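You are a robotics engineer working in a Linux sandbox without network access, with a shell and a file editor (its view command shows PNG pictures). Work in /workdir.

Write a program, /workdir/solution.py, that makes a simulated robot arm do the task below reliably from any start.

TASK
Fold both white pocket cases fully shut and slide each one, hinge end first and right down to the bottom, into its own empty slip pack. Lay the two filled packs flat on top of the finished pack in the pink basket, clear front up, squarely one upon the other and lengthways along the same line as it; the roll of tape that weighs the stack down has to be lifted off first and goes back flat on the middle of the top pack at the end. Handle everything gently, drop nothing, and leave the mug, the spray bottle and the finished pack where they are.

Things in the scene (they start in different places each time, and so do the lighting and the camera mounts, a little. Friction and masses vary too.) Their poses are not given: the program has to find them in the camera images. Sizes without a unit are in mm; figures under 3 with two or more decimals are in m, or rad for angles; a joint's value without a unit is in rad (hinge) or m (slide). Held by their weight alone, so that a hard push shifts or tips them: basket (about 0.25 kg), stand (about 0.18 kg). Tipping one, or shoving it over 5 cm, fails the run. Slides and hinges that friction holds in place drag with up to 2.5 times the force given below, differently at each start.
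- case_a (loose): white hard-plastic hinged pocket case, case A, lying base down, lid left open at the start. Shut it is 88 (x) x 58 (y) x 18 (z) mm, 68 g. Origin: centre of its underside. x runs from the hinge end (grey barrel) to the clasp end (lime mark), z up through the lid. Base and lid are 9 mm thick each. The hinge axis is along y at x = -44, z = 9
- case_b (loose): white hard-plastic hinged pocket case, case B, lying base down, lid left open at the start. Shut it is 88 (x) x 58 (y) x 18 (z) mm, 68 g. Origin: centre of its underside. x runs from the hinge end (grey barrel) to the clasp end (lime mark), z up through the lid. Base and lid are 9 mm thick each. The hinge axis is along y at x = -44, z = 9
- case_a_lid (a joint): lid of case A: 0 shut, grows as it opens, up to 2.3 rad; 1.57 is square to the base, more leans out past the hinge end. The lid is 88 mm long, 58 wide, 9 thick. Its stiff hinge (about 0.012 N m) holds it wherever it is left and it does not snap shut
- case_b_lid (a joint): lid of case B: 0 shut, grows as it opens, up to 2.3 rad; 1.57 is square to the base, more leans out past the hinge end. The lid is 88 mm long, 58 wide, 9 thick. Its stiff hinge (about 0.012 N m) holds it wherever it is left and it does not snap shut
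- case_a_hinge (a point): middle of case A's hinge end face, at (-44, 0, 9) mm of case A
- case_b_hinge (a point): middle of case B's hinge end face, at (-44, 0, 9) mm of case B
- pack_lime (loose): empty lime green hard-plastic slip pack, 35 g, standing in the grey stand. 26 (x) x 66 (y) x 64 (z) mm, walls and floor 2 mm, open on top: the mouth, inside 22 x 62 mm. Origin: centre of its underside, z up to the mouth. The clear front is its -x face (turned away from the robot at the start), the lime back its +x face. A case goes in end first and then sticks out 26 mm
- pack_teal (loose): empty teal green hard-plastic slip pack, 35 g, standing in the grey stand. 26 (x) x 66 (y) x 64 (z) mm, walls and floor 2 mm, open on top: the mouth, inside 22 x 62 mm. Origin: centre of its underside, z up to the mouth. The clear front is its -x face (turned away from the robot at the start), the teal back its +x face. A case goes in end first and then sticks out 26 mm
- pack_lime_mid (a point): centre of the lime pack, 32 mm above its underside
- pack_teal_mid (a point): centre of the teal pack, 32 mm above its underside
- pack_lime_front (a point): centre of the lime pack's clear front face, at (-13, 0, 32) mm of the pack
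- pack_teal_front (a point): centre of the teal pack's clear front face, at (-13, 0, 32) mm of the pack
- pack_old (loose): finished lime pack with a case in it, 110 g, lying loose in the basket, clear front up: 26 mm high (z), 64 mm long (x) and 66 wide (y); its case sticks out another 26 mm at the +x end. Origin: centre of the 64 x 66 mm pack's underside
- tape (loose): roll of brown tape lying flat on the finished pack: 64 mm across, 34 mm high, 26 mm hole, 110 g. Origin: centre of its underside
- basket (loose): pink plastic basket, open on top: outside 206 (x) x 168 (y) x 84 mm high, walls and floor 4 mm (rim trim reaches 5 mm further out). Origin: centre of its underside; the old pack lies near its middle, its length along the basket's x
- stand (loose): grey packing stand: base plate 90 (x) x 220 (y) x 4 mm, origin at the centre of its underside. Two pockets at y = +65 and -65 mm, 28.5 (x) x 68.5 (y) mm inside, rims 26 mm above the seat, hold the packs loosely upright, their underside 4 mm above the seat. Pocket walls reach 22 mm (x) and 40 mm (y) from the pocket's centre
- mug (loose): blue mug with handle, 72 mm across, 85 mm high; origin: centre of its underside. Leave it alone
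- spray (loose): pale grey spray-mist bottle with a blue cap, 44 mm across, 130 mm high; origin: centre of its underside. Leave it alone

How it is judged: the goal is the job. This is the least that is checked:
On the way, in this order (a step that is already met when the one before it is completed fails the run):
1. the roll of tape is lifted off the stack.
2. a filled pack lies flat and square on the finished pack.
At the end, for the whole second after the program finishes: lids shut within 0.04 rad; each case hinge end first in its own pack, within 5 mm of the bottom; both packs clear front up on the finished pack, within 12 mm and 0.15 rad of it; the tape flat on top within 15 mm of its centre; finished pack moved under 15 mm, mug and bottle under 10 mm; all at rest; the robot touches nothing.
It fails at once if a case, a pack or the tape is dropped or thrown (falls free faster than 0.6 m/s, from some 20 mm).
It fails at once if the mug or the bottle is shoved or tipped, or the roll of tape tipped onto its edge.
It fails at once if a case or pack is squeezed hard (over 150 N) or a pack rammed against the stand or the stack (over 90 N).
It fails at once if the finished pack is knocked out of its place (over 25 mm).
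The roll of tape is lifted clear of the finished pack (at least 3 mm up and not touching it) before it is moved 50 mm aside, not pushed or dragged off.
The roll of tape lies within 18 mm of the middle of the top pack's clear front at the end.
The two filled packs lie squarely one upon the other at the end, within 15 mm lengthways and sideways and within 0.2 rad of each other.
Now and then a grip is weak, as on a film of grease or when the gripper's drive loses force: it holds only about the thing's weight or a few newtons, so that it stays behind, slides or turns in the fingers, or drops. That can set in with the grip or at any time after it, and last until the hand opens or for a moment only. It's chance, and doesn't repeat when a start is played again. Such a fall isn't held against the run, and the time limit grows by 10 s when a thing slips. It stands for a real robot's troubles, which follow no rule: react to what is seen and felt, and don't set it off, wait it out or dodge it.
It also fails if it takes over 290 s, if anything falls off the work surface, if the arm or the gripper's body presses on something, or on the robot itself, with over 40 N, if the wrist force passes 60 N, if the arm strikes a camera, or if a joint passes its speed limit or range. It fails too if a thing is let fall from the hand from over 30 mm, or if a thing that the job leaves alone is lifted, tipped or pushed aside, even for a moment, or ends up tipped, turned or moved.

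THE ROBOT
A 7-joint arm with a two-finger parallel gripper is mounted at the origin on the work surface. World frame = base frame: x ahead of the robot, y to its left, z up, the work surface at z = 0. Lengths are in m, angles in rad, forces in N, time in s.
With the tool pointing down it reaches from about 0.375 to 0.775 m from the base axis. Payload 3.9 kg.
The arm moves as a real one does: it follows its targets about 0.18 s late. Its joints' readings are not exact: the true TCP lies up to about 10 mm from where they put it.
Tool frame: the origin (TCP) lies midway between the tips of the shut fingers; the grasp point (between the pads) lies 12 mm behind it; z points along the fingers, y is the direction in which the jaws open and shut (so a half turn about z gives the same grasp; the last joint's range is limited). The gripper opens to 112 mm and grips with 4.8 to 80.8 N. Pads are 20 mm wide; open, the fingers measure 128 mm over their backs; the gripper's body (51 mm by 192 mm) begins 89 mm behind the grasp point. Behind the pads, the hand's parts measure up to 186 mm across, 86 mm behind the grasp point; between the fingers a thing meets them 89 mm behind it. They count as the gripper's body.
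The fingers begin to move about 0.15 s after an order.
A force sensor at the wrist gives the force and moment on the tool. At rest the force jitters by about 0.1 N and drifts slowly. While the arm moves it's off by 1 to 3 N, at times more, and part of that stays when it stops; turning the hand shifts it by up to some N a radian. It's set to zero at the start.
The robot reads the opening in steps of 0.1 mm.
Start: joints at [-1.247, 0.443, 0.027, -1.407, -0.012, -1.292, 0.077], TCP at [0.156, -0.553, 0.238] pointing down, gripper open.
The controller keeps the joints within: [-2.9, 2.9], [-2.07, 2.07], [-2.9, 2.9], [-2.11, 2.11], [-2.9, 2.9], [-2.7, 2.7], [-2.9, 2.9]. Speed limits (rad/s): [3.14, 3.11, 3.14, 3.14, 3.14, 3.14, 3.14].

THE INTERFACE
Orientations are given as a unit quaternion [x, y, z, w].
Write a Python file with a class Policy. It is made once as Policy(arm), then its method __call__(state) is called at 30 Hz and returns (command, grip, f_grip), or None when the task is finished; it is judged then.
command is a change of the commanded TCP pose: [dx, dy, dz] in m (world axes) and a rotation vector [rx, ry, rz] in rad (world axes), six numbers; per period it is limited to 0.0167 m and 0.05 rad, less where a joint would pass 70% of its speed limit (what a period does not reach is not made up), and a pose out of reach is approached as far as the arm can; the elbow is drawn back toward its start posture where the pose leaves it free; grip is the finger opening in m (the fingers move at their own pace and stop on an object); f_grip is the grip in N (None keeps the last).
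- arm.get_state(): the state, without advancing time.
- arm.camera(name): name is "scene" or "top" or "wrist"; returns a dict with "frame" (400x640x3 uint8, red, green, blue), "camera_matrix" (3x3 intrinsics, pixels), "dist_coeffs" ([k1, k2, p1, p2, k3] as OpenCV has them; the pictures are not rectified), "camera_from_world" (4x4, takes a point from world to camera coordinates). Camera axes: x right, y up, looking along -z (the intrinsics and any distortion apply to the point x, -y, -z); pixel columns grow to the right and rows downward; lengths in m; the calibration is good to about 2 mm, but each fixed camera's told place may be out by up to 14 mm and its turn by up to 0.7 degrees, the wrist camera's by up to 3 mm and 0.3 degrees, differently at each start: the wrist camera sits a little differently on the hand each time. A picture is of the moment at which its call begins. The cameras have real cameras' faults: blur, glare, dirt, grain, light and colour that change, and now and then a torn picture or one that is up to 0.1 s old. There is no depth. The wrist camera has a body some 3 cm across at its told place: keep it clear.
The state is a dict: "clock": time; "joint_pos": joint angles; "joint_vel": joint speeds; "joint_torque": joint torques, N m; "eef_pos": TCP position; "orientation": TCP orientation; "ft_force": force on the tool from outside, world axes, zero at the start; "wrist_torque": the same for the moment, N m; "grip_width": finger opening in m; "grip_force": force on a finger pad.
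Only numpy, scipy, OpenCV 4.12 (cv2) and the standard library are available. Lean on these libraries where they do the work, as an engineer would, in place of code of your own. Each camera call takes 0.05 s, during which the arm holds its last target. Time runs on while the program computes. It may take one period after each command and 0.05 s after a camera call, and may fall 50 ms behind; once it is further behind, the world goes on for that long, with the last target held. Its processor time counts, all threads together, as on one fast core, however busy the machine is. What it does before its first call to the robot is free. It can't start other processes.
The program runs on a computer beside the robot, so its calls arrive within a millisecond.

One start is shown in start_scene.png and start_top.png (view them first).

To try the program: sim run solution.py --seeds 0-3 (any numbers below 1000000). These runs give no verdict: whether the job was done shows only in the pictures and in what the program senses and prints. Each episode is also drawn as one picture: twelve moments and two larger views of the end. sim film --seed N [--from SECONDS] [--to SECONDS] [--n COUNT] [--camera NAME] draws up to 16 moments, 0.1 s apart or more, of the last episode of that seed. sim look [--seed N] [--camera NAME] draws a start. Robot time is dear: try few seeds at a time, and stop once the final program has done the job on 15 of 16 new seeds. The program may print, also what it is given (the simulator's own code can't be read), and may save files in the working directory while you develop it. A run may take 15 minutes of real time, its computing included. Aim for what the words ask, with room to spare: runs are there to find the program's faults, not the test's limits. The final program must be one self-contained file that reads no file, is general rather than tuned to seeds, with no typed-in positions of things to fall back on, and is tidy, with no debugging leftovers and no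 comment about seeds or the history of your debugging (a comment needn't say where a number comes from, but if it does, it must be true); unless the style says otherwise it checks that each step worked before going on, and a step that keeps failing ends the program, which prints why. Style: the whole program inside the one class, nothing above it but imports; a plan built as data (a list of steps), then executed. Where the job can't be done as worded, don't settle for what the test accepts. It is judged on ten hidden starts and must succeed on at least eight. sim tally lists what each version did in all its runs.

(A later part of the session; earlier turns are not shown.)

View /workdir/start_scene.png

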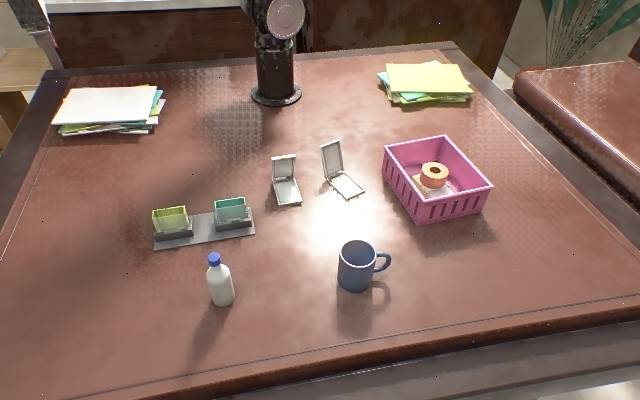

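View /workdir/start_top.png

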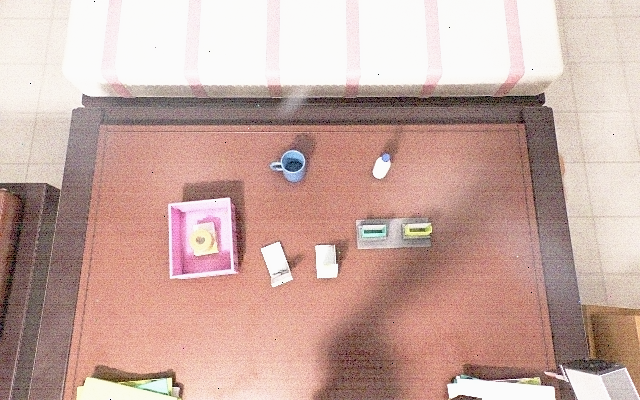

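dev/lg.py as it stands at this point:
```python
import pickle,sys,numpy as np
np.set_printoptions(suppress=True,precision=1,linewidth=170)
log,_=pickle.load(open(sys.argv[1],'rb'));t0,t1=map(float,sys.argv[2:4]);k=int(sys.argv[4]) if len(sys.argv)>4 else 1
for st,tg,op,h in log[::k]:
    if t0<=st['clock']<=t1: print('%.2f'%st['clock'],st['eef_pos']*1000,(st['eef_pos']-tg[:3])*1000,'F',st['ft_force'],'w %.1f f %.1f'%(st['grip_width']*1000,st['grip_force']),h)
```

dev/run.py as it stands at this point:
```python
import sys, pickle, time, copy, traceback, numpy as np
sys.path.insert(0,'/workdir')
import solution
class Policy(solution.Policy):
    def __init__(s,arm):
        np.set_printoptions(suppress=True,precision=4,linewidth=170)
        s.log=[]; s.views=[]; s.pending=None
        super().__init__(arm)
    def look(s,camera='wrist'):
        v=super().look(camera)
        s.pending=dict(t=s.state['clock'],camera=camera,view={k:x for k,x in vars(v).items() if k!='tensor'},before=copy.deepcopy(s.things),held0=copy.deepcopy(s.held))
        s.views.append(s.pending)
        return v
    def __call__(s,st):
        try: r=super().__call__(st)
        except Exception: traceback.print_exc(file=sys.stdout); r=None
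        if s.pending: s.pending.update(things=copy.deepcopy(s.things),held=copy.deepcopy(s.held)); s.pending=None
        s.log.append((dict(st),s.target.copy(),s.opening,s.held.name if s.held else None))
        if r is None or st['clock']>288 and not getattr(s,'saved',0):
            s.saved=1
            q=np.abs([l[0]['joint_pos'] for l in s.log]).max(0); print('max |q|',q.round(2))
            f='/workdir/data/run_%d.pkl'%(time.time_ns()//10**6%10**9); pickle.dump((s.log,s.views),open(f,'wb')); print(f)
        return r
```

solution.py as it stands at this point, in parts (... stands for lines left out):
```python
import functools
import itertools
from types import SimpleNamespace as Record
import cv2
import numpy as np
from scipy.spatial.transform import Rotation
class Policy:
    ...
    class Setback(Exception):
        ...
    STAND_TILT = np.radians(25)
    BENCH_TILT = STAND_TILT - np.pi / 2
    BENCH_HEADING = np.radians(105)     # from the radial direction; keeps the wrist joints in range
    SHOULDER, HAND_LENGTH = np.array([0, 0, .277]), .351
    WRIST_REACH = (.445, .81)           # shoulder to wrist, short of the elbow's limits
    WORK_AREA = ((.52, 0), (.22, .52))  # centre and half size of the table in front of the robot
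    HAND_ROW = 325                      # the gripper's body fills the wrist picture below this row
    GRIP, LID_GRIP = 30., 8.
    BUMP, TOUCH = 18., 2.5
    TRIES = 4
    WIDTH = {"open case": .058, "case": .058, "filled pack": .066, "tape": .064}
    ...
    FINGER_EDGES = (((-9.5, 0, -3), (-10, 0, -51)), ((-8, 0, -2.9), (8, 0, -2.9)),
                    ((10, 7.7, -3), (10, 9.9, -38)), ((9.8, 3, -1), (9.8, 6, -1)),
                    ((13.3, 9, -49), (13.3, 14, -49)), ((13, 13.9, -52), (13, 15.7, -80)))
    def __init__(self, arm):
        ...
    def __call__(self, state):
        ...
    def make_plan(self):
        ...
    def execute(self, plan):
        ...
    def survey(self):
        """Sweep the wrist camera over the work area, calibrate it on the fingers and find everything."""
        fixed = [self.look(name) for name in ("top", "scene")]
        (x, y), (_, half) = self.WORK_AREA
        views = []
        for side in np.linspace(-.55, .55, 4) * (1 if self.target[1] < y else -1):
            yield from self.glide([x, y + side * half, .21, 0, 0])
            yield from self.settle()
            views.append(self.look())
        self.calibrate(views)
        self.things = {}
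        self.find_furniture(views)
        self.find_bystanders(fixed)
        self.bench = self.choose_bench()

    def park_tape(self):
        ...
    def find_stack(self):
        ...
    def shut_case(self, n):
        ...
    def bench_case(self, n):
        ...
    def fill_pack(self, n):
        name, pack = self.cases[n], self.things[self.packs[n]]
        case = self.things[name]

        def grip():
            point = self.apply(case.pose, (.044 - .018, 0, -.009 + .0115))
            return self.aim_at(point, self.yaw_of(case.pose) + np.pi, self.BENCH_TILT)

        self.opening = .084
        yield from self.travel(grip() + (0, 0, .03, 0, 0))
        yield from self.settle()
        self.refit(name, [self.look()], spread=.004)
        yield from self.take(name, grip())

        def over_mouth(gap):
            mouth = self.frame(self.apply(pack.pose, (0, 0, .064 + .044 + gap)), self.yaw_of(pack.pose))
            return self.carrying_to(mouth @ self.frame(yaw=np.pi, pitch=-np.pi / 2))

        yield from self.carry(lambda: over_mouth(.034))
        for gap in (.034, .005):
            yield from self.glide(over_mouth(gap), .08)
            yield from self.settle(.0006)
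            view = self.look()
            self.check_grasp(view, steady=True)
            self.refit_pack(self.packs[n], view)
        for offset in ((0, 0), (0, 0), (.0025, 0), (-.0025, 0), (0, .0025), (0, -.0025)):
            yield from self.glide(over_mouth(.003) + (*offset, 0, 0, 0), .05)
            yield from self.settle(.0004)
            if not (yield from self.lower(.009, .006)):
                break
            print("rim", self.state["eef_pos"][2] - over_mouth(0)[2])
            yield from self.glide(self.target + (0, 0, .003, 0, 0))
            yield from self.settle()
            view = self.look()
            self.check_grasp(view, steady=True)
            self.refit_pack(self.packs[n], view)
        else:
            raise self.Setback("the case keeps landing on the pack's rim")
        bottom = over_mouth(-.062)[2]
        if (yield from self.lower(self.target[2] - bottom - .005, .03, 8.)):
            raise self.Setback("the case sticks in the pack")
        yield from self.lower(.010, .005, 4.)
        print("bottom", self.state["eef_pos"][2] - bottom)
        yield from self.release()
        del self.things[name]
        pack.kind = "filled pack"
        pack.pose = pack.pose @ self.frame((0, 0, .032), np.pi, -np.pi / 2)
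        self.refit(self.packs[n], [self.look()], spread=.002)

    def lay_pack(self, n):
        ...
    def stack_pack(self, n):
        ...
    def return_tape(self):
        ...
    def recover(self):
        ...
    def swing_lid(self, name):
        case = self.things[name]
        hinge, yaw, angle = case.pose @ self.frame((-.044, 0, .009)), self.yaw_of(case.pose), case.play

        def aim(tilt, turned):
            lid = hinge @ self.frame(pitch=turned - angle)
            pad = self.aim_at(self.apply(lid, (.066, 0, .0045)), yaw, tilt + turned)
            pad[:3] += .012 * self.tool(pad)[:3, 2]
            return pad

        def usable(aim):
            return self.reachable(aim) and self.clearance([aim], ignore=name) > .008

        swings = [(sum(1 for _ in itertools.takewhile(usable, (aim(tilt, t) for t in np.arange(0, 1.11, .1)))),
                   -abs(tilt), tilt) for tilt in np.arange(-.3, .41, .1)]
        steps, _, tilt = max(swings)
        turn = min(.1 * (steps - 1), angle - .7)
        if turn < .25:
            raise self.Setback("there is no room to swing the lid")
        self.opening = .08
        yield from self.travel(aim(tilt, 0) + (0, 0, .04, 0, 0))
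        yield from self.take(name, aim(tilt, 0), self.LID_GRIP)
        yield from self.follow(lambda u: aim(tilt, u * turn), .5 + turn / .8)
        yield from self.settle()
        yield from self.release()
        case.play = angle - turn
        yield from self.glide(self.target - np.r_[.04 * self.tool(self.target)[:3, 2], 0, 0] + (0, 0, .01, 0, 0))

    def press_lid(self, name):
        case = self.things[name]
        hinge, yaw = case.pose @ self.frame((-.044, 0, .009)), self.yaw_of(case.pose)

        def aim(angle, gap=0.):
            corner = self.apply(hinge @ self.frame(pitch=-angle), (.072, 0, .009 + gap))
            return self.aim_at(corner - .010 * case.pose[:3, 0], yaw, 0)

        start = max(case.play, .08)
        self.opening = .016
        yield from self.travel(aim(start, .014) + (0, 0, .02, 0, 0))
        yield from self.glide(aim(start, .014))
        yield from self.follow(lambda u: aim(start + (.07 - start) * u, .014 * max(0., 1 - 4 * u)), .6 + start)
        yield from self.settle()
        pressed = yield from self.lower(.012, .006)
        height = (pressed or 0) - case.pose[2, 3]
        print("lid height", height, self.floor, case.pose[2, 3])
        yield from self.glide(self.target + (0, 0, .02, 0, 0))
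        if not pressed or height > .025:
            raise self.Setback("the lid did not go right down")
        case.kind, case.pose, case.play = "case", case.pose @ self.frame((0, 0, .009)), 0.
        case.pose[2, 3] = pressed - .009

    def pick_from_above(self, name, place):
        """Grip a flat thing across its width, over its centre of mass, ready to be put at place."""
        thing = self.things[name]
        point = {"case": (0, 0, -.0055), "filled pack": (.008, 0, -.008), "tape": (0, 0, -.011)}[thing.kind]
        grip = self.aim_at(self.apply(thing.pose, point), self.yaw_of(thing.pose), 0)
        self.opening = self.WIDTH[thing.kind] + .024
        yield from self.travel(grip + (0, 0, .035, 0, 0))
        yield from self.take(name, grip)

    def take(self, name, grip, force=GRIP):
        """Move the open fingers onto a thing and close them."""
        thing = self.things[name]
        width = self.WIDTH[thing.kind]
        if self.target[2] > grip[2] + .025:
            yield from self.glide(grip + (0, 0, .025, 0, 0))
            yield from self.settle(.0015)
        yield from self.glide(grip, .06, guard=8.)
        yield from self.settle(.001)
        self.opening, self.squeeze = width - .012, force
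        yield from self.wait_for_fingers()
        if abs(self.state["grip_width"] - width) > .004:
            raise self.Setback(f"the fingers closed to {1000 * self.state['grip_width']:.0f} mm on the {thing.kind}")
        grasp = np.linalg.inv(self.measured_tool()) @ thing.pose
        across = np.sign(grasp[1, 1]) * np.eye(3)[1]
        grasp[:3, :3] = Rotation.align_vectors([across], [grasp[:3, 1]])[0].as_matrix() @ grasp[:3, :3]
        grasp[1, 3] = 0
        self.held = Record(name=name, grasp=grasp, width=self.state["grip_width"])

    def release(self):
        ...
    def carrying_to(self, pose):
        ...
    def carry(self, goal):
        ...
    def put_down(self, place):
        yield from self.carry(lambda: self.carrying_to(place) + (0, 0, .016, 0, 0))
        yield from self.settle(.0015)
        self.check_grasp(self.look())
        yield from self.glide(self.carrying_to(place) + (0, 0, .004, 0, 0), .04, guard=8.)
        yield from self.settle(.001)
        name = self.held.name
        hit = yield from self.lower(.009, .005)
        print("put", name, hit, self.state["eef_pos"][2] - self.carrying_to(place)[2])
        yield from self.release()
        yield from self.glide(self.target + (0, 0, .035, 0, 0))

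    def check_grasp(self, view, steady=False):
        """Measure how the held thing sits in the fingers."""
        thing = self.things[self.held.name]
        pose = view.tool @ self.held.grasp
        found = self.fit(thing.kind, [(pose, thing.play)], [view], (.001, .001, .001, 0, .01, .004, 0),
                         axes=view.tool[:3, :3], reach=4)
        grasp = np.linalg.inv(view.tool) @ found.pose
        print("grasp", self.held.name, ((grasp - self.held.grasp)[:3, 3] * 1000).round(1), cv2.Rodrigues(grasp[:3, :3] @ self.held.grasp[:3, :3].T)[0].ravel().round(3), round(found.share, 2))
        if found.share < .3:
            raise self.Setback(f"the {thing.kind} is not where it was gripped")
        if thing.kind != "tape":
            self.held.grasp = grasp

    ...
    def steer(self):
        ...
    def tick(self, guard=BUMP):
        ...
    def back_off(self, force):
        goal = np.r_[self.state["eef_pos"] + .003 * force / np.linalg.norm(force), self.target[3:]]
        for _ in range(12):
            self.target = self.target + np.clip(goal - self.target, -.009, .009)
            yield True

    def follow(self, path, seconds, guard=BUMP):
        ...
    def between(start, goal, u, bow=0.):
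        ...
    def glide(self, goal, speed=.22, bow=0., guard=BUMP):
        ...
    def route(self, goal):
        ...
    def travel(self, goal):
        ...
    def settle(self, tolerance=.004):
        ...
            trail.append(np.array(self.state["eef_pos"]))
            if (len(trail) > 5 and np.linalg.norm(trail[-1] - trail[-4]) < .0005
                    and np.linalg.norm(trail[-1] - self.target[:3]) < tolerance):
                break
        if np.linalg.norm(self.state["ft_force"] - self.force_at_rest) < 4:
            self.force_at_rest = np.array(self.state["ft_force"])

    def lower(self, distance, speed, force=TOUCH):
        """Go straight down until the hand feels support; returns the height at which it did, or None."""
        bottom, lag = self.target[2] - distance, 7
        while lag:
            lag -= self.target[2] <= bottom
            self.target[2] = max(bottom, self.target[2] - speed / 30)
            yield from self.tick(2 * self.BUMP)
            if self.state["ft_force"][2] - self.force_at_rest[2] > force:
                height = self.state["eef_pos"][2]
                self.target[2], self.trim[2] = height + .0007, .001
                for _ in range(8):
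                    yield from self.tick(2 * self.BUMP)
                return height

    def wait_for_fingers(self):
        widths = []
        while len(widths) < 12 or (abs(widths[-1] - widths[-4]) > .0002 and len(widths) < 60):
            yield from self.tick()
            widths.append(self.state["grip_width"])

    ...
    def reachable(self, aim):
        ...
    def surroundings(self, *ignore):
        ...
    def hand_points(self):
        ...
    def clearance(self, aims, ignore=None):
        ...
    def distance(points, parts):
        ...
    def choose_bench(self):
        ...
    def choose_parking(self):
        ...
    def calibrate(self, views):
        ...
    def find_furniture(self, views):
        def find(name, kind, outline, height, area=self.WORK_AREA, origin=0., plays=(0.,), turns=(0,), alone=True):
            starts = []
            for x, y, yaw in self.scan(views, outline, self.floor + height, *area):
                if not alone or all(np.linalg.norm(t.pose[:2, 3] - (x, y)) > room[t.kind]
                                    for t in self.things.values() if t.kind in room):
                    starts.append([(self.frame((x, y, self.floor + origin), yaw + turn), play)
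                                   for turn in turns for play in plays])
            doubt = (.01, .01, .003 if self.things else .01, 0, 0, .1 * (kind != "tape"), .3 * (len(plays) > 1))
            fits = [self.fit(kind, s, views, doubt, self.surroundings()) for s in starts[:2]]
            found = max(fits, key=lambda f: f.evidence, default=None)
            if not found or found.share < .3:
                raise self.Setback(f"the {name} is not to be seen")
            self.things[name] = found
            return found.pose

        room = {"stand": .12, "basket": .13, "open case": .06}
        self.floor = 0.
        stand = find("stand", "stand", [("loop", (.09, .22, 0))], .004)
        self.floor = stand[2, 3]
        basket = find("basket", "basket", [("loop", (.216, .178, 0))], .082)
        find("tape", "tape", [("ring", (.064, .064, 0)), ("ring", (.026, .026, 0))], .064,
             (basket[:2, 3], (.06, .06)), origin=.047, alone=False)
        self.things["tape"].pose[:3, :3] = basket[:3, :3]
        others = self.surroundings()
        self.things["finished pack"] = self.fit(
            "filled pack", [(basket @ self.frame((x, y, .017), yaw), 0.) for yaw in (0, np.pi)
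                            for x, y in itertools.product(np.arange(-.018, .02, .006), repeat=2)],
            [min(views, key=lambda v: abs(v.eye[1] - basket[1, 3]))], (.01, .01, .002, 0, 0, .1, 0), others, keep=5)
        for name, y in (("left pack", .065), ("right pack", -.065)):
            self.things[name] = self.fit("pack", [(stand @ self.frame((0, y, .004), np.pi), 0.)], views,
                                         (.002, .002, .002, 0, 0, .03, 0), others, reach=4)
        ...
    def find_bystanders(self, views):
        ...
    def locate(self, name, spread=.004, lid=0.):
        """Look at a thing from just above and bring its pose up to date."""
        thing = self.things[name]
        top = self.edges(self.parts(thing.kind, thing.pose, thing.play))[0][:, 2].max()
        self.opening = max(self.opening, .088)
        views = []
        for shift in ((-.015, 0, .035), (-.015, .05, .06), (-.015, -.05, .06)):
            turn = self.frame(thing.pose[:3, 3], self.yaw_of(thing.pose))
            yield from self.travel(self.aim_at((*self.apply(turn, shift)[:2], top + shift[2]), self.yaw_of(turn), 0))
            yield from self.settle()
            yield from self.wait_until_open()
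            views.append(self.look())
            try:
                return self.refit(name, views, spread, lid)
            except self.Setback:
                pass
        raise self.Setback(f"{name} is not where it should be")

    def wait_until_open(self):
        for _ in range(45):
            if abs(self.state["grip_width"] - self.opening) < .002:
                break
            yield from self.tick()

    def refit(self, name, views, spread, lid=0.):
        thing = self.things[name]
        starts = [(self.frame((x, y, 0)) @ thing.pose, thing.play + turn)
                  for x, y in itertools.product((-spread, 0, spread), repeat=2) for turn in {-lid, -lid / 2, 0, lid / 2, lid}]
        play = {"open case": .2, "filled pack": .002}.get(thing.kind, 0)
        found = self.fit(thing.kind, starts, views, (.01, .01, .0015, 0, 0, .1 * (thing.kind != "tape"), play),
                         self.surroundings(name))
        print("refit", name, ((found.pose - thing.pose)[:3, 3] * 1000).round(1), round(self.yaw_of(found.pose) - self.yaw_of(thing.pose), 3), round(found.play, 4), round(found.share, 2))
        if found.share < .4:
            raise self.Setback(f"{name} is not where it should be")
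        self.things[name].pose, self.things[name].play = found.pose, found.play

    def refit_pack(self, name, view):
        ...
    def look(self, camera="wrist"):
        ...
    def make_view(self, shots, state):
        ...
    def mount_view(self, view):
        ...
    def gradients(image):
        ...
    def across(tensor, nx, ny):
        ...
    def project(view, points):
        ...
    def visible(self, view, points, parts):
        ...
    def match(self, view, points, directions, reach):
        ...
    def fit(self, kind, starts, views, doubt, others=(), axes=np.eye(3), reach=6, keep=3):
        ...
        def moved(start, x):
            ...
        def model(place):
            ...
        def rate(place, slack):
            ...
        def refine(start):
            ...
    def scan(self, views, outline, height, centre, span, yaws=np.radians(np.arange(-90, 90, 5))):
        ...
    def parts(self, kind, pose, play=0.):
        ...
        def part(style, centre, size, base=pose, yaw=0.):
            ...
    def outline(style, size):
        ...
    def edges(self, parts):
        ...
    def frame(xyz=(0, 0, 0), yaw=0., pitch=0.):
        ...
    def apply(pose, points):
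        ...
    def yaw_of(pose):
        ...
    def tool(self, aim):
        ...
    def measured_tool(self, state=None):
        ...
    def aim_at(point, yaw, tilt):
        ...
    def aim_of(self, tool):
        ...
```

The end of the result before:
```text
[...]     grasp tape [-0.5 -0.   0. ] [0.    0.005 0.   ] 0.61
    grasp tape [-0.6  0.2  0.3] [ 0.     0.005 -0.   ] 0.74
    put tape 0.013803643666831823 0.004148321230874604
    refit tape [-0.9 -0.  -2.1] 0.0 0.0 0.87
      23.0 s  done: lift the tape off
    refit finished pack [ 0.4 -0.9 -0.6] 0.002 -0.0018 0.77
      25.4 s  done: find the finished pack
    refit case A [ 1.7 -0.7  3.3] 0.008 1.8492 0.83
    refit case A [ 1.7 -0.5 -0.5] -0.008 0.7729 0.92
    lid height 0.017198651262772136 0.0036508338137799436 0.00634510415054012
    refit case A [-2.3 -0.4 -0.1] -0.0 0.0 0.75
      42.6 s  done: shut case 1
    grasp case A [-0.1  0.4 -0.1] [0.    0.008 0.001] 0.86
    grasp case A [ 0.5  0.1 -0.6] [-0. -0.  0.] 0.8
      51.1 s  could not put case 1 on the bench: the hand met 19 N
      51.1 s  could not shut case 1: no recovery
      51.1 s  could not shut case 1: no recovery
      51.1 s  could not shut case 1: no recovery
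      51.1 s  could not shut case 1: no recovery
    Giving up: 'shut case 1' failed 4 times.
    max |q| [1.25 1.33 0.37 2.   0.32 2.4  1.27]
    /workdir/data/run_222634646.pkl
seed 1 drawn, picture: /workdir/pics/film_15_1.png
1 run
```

```bash
cd /workdir; f=$(ls -t data/run_*|head -1); python3 dev/lg.py $f 49 51.2 2 ; python3 dev/lg.py $f 19.5 21.6 2;  python3 dev/lg.py $f 39.5 41 2; python3 dev/lg.py $f 43.4 45.5 3
```

```text
49.01 [ 408.  -250.3   20.9] [-1.9  1.  -1.9] F [-0.7 -0.  -0.5] w 57.8 f 30.0 case A
49.08 [ 408.3 -250.3   21.3] [-1.6  1.1 -1.5] F [-0.6 -0.4 -0.3] w 57.8 f 30.0 case A
49.14 [ 409.  -250.5   22. ] [-1.   0.8 -0.8] F [-0.5 -0.5 -0.4] w 57.8 f 30.0 case A
49.21 [ 409.5 -250.7   22.7] [-0.4  0.6 -0. ] F [-0.5 -0.3 -0.6] w 57.8 f 30.0 case A
49.27 [ 410.  -250.9   23.3] [0.1 0.4 0.5] F [-0.7 -0.1 -0.5] w 57.8 f 30.0 case A
49.34 [ 410.3 -251.1   23.6] [0.3 0.2 0.8] F [-0.6 -0.2 -0.7] w 57.8 f 30.0 case A
49.41 [ 410.4 -251.2   23.8] [0.5 0.1 1.1] F [-0.6 -0.2 -0.8] w 57.8 f 30.0 case A
49.62 [ 410.5 -251.4   23.8] [ 0.6 -0.1  2.3] F [-0.7 -0.3 -0.7] w 57.8 f 30.0 case A
49.69 [ 410.5 -251.5   23.6] [ 0.5 -0.3  4.7] F [-0.6 -0.5 -0.6] w 57.8 f 30.0 case A
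49.76 [ 410.6 -251.6   23.1] [ 0.5 -0.5  7.5] F [-0.8 -0.7 -0.4] w 57.8 f 30.0 case A
49.83 [ 411.  -251.6   22.2] [ 0.8 -0.6  9.7] F [-0.5 -0.3 -0.3] w 57.8 f 30.0 case A
49.89 [ 411.7 -251.6   21. ] [ 1.5 -0.7 10.4] F [-0.5 -0.1 -0.4] w 57.8 f 30.0 case A
49.96 [ 412.4 -251.6   19.3] [ 2.1 -0.7  9.3] F [-0.8 -0.   0.2] w 57.8 f 30.0 case A
50.02 [ 412.1 -251.5   16.6] [ 1.9 -0.6  6.5] F [-0.5  0.2 -0.6] w 57.8 f 30.0 case A
50.09 [ 411.4 -251.2   13.9] [ 1.1 -0.3  3.8] F [-0.1 -0.  -0.8] w 57.8 f 30.0 case A
50.16 [ 410.6 -250.9   11.9] [ 0.4 -0.1  1.9] F [-0.6 -0.2 -0.4] w 57.8 f 30.0 case A
50.23 [ 410.1 -250.9   10.7] [-0.1  0.   0.7] F [-0.4 -0.3 -0.6] w 57.8 f 30.0 case A
50.29 [ 409.8 -250.8   10. ] [-0.4  0.1 -0.1] F [-0.8 -0.1 -0.5] w 57.8 f 30.0 case A
50.36 [ 409.7 -250.8    9.5] [-0.6  0.1 -0.6] F [-0.7 -0.3 -0.4] w 57.8 f 30.0 case A
50.42 [ 409.5 -250.7    9.1] [-0.7  0.2 -1. ] F [-0.6 -0.2 -0.2] w 57.8 f 30.0 case A
50.49 [ 409.4 -250.7    8.7] [-0.8  0.2 -1.3] F [-0.4 -0.3  0.4] w 57.8 f 30.0 case A
50.56 [ 409.4 -250.7    8.5] [-0.8  0.2 -1.5] F [-0.8 -0.   3.9] w 57.8 f 30.0 case A
50.62 [ 409.4 -250.8    8.4] [-0.9  0.1 -1.7] F [-2.4  2.3 13.6] w 57.8 f 30.0 case A
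50.69 [ 409.4 -250.8    8.2] [ 0.5 -0.6 -2.9] F [-4.   3.9 17.8] w 57.8 f 30.0 case A
50.76 [ 409.3 -250.8    8. ] [ 0.5 -0.6 -3.1] F [-2.8  3.6 22.1] w 57.8 f 30.1 case A
50.83 [ 409.3 -250.8    7.9] [ 0.5 -0.7 -3.1] F [ 0.3  1.9 19.8] w 57.8 f 30.1 case A
50.89 [ 409.3 -250.8    7.9] [ 0.4 -0.7 -3.1] F [ 1.6  0.8 15.4] w 57.8 f 30.0 case A
50.96 [ 409.3 -250.8    8. ] [ 0.4 -0.7 -3.1] F [ 2.2  0.1 13.7] w 57.8 f 30.0 case A
51.02 [ 409.3 -250.8    8. ] [ 0.4 -0.7 -3.1] F [ 2.4 -0.1 13.2] w 57.8 f 30.0 case A
51.09 [ 409.3 -250.8    8. ] [ 0.4 -0.7 -3.1] F [ 2.6 -0.1 13.2] w 57.8 f 30.0 case A
19.54 [560.3 499.9  26.5] [ 0.3 -0.1  0.9] F [ 0.4  1.1 -0.9] w 64.5 f 30.0 tape
19.76 [560.4 499.8  25.8] [ 0.4 -0.2  0.8] F [ 0.3  1.3 -0.9] w 64.5 f 30.0 tape
19.82 [560.4 499.7  25.7] [ 0.4 -0.3  2.7] F [ 0.4  1.2 -0.9] w 64.5 f 30.0 tape
19.89 [560.5 499.7  25.3] [ 0.5 -0.3  5.7] F [ 0.3  1.5 -0.7] w 64.5 f 30.0 tape
19.96 [560.6 499.8  24.3] [ 0.6 -0.2  7.9] F [ 0.3  1.5 -0.4] w 64.5 f 30.0 tape
20.02 [560.6 499.7  22.2] [ 0.6 -0.3  7.9] F [ 0.3  1.5 -0.8] w 64.5 f 30.0 tape
20.09 [560.3 499.8  19.3] [ 0.3 -0.2  5.7] F [ 0.2  1.6 -1.1] w 64.5 f 30.0 tape
20.16 [559.8 499.9  16.5] [-0.2 -0.1  2.8] F [ 0.1  1.8 -0.7] w 64.5 f 30.0 tape
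20.23 [559.5 499.9  14.5] [-0.5 -0.1  0.8] F [ 0.3  1.8 -1. ] w 64.5 f 30.0 tape
20.29 [559.5 499.9  13.8] [-0.5 -0.1  0.1] F [-1.   0.8  6.5] w 64.5 f 30.0 tape
20.36 [559.5 499.9  13.8] [-0.5 -0.1  0.3] F [-1.4  0.6  5.8] w 64.5 f 30.0 tape
20.43 [559.6 499.9  13.8] [-0.5 -0.1 -0.7] F [-1.5  0.5  5.8] w 64.5 f 30.0 tape
20.49 [559.6 499.9  13.8] [-0.5 -0.1 -0.7] F [-1.5  0.5  5.8] w 64.5 f 30.0 tape
20.56 [559.6 499.9  13.8] [-0.5 -0.1 -0.7] F [-1.6  0.4  5.7] w 64.5 f 30.0 tape
20.62 [559.6 499.9  13.8] [-0.5 -0.1 -0.7] F [-1.6  0.4  5.7] w 64.5 f 30.0 tape
20.69 [559.6 499.9  13.8] [-0.5 -0.1 -0.7] F [-1.6  0.4  5.8] w 64.5 f 30.0 None
20.76 [559.6 499.9  13.8] [-0.5 -0.1 -0.7] F [-1.6  0.4  5.9] w 64.5 f 30.0 None
20.82 [559.6 499.9  13.8] [-0.4 -0.1 -0.7] F [0.1 1.  1.5] w 65.0 f 1.5 None
20.89 [559.6 499.9  13.7] [-0.5 -0.1 -0.8] F [0.2 1.3 0.1] w 70.4 f 0.0 None
20.96 [559.6 499.9  13.7] [-0.5 -0.1 -0.8] F [ 0.3  1.5 -0.2] w 78.1 f 0.0 None
21.02 [559.6 499.9  13.7] [-0.5 -0.1 -0.8] F [ 0.4  1.4 -0.1] w 82.6 f 0.0 None
21.09 [559.6 499.9  13.7] [-0.5 -0.1 -0.8] F [ 0.4  1.3 -0.1] w 83.6 f 0.0 None
21.16 [559.3 499.6  13.7] [-0.8 -0.4 -0.8] F [ 0.5  1.4 -0.3] w 83.9 f 0.0 None
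21.23 [559.  499.3  13.7] [-1.  -0.7 -1.1] F [ 0.4  1.3 -0.3] w 83.9 f 0.0 None
21.29 [558.9 499.1  13.8] [-1.1 -0.9 -4.3] F [ 0.4  1.5 -0.3] w 84.0 f 0.0 None
21.36 [559.2 499.3  14.5] [ -0.8  -0.7 -10.7] F [ 0.4  1.5 -0.1] w 84.0 f 0.0 None
21.43 [559.3 499.2  15.4] [ -0.7  -0.8 -18.9] F [ 0.4  1.4 -0.7] w 84.0 f 0.0 None
21.49 [559.3 498.7  18.8] [ -0.7  -1.3 -24. ] F [ 0.1  1.2 -1.5] w 84.0 f 0.0 None
21.56 [559.9 498.6  25.6] [ -0.2  -1.4 -22.4] F [-0.1  0.9 -0.7] w 84.0 f 0.0 None
39.51 [516.5 -36.2  29.1] [ 0.4  0.3 -0.1] F [0.3 0.7 0.5] w 16.0 f 0.1 None
39.58 [516.6 -36.1  29. ] [0.5 0.4 0.2] F [0.2 0.8 0.5] w 16.0 f 0.1 None
39.64 [516.7 -36.   28.9] [0.5 0.5 0.5] F [0.4 0.8 0.6] w 16.0 f 0.1 None
39.71 [516.8 -35.8  28.7] [0.6 0.6 0.7] F [0.2 0.8 0.6] w 16.0 f 0.1 None
39.77 [516.8 -36.   28.4] [0.7 0.5 0.8] F [0.3 1.5 0.7] w 16.0 f 0.1 None
39.84 [516.8 -36.6  28.1] [ 0.7 -0.1  1. ] F [0.2 1.4 0.4] w 16.0 f 0.1 None
39.91 [516.8 -37.2  27.9] [ 0.6 -0.8  1.1] F [0.4 0.9 0.3] w 16.0 f 0.1 None
39.98 [516.8 -37.3  27.7] [ 0.7 -0.8  1.3] F [0.3 0.9 0.5] w 16.0 f 0.1 None
40.04 [517.  -37.2  27.4] [ 0.8 -0.7  1.4] F [0.4 0.5 0.3] w 16.0 f 0.1 None
40.11 [517.1 -36.9  27.1] [ 1.  -0.5  1.5] F [0.1 0.7 0.3] w 16.0 f 0.1 None
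40.17 [517.3 -36.7  26.8] [ 1.1 -0.2  1.6] F [0.2 1.  0.5] w 16.0 f 0.1 None
40.24 [517.5 -36.4  26.5] [1.3 0.  1.7] F [0.4 1.1 0.6] w 16.0 f 0.1 None
40.31 [517.7 -36.3  26.2] [1.5 0.2 1.8] F [0.3 0.9 0.5] w 16.0 f 0.1 None
40.38 [517.6 -36.2  25.7] [1.4 0.3 1.7] F [0.8 0.9 0.7] w 16.0 f 0.2 None
40.44 [516.9 -36.1  25. ] [0.7 0.3 1.4] F [0.7 1.1 0.5] w 16.0 f 0.2 None
40.51 [516.1 -36.1  24.3] [-0.   0.3  1.1] F [0.8 1.1 0.3] w 16.0 f 0.2 None
40.58 [515.7 -36.2  23.7] [-0.4  0.3  1. ] F [1.4 1.  1.6] w 16.0 f 0.9 None
40.64 [515.8 -36.2  23.4] [-0.4  0.2 -0.8] F [0.9 1.6 5.9] w 16.0 f 2.9 None
40.71 [515.8 -36.2  23.4] [-0.4  0.2 -0.8] F [1.3 1.9 6. ] w 16.0 f 2.9 None
40.77 [515.7 -36.3  23.4] [-0.4  0.2 -0.8] F [1.8 1.9 5.7] w 16.0 f 2.7 None
40.84 [515.7 -36.3  23.5] [-0.4  0.2 -0.8] F [2.3 2.  5.3] w 16.0 f 2.5 None
40.91 [515.7 -36.3  23.5] [-0.4  0.2 -2.3] F [2.8 1.9 5.1] w 16.0 f 2.4 None
40.98 [515.7 -36.3  23.5] [-0.4  0.2 -7.3] F [3.4 2.  4.7] w 16.0 f 2.2 None
43.42 [499.  -32.7  38.4] [ 1.5 -1.2  4.5] F [0.2 0.7 0.2] w 82.0 f 0.0 None
43.52 [497.8 -32.7  34.9] [ 0.3 -1.1  1. ] F [-0.   1.1 -0. ] w 82.0 f 0.0 None
43.62 [497.3 -32.4  33.7] [-0.2 -0.9 -0.2] F [0.6 1.  0.1] w 82.0 f 0.0 None
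43.73 [497.2 -32.3  33.4] [-0.3 -0.7 -0.3] F [ 0.5  0.8 -0. ] w 82.0 f 0.0 None
43.83 [497.1 -32.2  33.3] [-0.3 -0.6  4.2] F [0.7 0.9 0.2] w 82.0 f 0.0 None
43.92 [497.4 -32.1  32.1] [-0.1 -0.6 12.4] F [0.3 0.7 0.9] w 82.0 f 0.0 None
44.02 [497.6 -32.2  27.4] [ 0.1 -0.6 15.8] F [0.8 1.3 1. ] w 82.0 f 0.0 None
44.12 [497.2 -32.3  19.4] [-0.3 -0.7 10.5] F [ 0.6  0.9 -0. ] w 82.0 f 0.0 None
44.23 [496.6 -32.4  12.5] [-0.9 -0.8  3.6] F [ 0.   0.7 -0.3] w 82.0 f 0.0 None
44.33 [496.6 -32.4   9.6] [-0.9 -0.8  0.7] F [ 0.4  1.  -0.3] w 82.0 f 0.0 None
44.42 [497.  -32.3   9.1] [-0.5 -0.8  0.2] F [0.3 1.  0.3] w 82.0 f 0.0 None
44.52 [497.2 -32.3   9. ] [-0.3 -0.7  0.1] F [0.4 1.  0.3] w 82.0 f 0.0 None
44.62 [497.2 -32.2   8.9] [-0.3 -0.6 -0. ] F [0.6 0.6 0.2] w 81.5 f 0.0 None
44.73 [497.1 -31.5   8.7] [-0.4  0.  -0.2] F [ 0.4  0.9 -0.1] w 72.4 f 0.0 None
44.83 [497.1 -30.9   8.6] [-0.4  0.6 -0.3] F [ 0.6  0.9 -0. ] w 60.2 f 0.0 None
44.92 [497.1 -30.8   8.5] [-0.4  0.8 -0.4] F [ 0.2 -0.8  1.9] w 57.8 f 30.0 None
45.02 [497.1 -30.7   8.5] [-0.4  0.8 -2.4] F [ 0.4 -0.6  1.9] w 57.8 f 30.0 case A
45.12 [497.1 -30.7   8.5] [-0.4  0.9 -8.4] F [ 0.3 -0.6  2. ] w 57.8 f 30.0 case A
45.23 [496.8 -30.1   9. ] [ -0.7   1.4 -12.9] F [ 0.6  0.7 -1.3] w 57.8 f 30.0 case A
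45.33 [496.1 -29.7  12.6] [ -1.4   1.9 -10.2] F [ 0.3  1.1 -1.3] w 57.8 f 30.0 case A
45.42 [497.6 -29.4  18.2] [ 0.1  2.2 -4.6] F [ 0.2  0.8 -0. ] w 57.8 f 30.0 case A
```

```bash
cd /workdir; cat > dev/ed.py <<'EOF'
s=open('/workdir/solution.py').read()
def rep(a,b):
    global s
    assert s.count(a)>=1,a
    s=s.replace(a,b)
def between(a,b,new):
    global s
    i=s.index(a);j=s.index(b,i+1);s=s[:i]+new+s[j:]
def save(): open('/workdir/solution.py','w').write(s)
EOF
python3 - <<'EOF'
import sys; sys.path.insert(0,'dev')
from ed import *
between("    def lower(self","    def wait_for_fingers",'''    def lower(self, expected, beyond=.006, force=TOUCH):
        """Go straight down, slowing towards the expected height of contact; returns the height of contact, if any."""
        bottom, speed, lag = expected - beyond, 0., 7
        while lag:
            lag -= self.target[2] <= bottom
            speed = min(speed + .006, np.clip(3 * (self.target[2] - expected - .0015), .006, .05))
            self.target[2] = max(bottom, self.target[2] - speed / 30)
            yield from self.tick(2 * self.BUMP)
            if self.state["ft_force"][2] - self.force_at_rest[2] > force:
                height = self.state["eef_pos"][2]
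                self.target[2], self.trim[2] = height + .001, .001
                for _ in range(4):
                    yield from self.tick(2 * self.BUMP)
                return height

''')
rep("self.state[\"eef_pos\"] + .003 * force / np.linalg.norm(force), self.target[3:]]","self.state[\"eef_pos\"] + .008 * force / np.linalg.norm(force), self.target[3:]]\n        self.trim = np.zeros(3)")
rep('''            if not (yield from self.lower(.009, .006)):
                break
            print("rim", self.state["eef_pos"][2] - over_mouth(0)[2])
            yield from self.glide(self.target + (0, 0, .003, 0, 0))''','''            if not (yield from self.lower(over_mouth(0)[2], .005)):
                break
            print("rim", self.state["eef_pos"][2] - over_mouth(0)[2])
            yield from self.glide(self.target + (0, 0, .005, 0, 0))''')
between("        if (yield from self.lower(self.target[2] - bottom","        yield from self.release()",'''        reached = yield from self.lower(bottom, force=4.)
        print("bottom", reached and reached - bottom)
        if reached and reached > bottom + .004:
            raise self.Setback("the case sticks in the pack")
''')
rep("self.refit(name, [self.look()], spread=.004)","self.refit(name, [self.look()], spread=.004, height=.0015)")
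rep("self.refit(self.packs[n], [self.look()], spread=.002)","self.refit(self.packs[n], [self.look()], spread=.002, height=.001)")
between("        yield from self.settle()\n        pressed =","    def pick_from_above",'''        shut = self.floor + .018
        pressed = yield from self.lower(shut)
        print("lid height", pressed, self.floor)
        yield from self.glide(self.target + (0, 0, .015, 0, 0))
        if not pressed or pressed > shut + .005:
            raise self.Setback("the lid did not go right down")
        case.kind, case.pose, case.play = "case", case.pose @ self.frame((0, 0, .009)), 0.
        self.set_floor(pressed - .018)

    def set_floor(self, height):
        """Take a better value for the height at which the arm meets the table."""
        for pose in (self.bench, *(thing.pose for thing in self.things.values())):
            pose[2, 3] += height - self.floor
        self.floor = height

''')
rep("start + (.07 - start) * u","start + (.1 - start) * u")
rep("start = max(case.play, .08)","start = max(case.play, .1)")
rep('''        yield from self.travel(aim(start, .014) + (0, 0, .02, 0, 0))
        yield from self.glide(aim(start, .014))
''','''        yield from self.travel(aim(start, .014))
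''')
rep('''        if self.target[2] > grip[2] + .025:
            yield from self.glide(grip + (0, 0, .025, 0, 0))
            yield from self.settle(.0015)
        yield from self.glide(grip, .06, guard=8.)
        yield from self.settle(.001)
''','''        yield from self.wait_until_open()
        yield from self.glide(grip, .06, guard=8.)
        yield from self.settle(.0012)
''')
rep("yield from self.travel(grip + (0, 0, .035, 0, 0))","yield from self.travel(np.r_[grip[:2], np.clip(self.target[2], grip[2] + .035, grip[2] + .07), grip[3:]])")
between("        yield from self.glide(self.carrying_to(place) + (0, 0, .004","    def check_grasp",'''        goal = self.carrying_to(place)
        yield from self.glide(np.r_[goal[:2], self.target[2], goal[3:]])
        name = self.held.name
        hit = yield from self.lower(goal[2])
        print("put", name, hit and hit - goal[2])
        yield from self.release()
        self.things[name].pose = place.copy()
        yield from self.glide(self.target + (0, 0, .035, 0, 0))

''')
rep('''        if thing.kind != "tape":
            self.held.grasp = grasp''','''        if steady:
            self.held.grasp = grasp''')
rep("def refit(self, name, views, spread, lid=0.):","def refit(self, name, views, spread, lid=0., height=0.):")
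rep("(.01, .01, .0015, 0, 0, .1 * (thing","(.01, .01, height, 0, 0, .1 * (thing")
rep(".003 if self.things else .01",".01 * (kind == \"stand\")")
rep("(.01, .01, .002, 0, 0, .1, 0), others, keep=5","(.01, .01, 0, 0, 0, .1, 0), others, keep=5")
rep("(.002, .002, .002, 0, 0, .03, 0), others, reach=4","(.002, .002, 0, 0, 0, .03, 0), others, reach=4")
save()
EOF
sim run dev/run.py --seeds 1
```

```text
seed 1: stopped at 55.73 s: the force at the wrist passed 60 N (55.73 s, 1.77 s of it while the program computed)
  peaks (forces smoothed over 0.04 s; joint_speed as a share of its limit): {'wrist_N': 63.1, 'joint_speed': 0.69}
  printed:
       8.8 s  done: survey the table
    refit tape [-3.  -3.5  0. ] 0.0 0.0 0.68
    grasp tape [ 0.3 -0.1 -1.1] [0.    0.006 0.   ] 0.51
    grasp tape [ 0.2  0.1 -0.5] [-0.     0.005 -0.   ] 0.65
    put tape 0.0011617574944558194
    refit tape [0.2 0.1 0. ] 0.0 0.0 0.79
      22.3 s  done: lift the tape off
    refit finished pack [-1.2 -1.8  0. ] 0.002 -0.0003 0.66
      24.7 s  done: find the finished pack
    refit case A [ 1.7 -0.2  0. ] 0.006 1.8759 0.79
    refit case A [2.1 1.5 0. ] -0.011 0.7464 0.86
    lid height 0.023529903410577042 0.0036508338137799436
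    refit case A [-1.6 -0.9  0. ] 0.001 0.0 0.76
      40.2 s  done: shut case 1
    grasp case A [ 0.1  0.4 -0. ] [-0.     0.008  0.001] 0.82
    grasp case A [ 0.6  0.6 -0.6] [ 0. -0. -0.] 0.85
    put case A 0.0003014716089218619
      49.1 s  done: put case 1 on the bench
    refit case A [-0.5 -0.7 -0.7] 0.104 0.0 0.87
seed 1 drawn, picture: /workdir/pics/film_16_1.png
1 run
```

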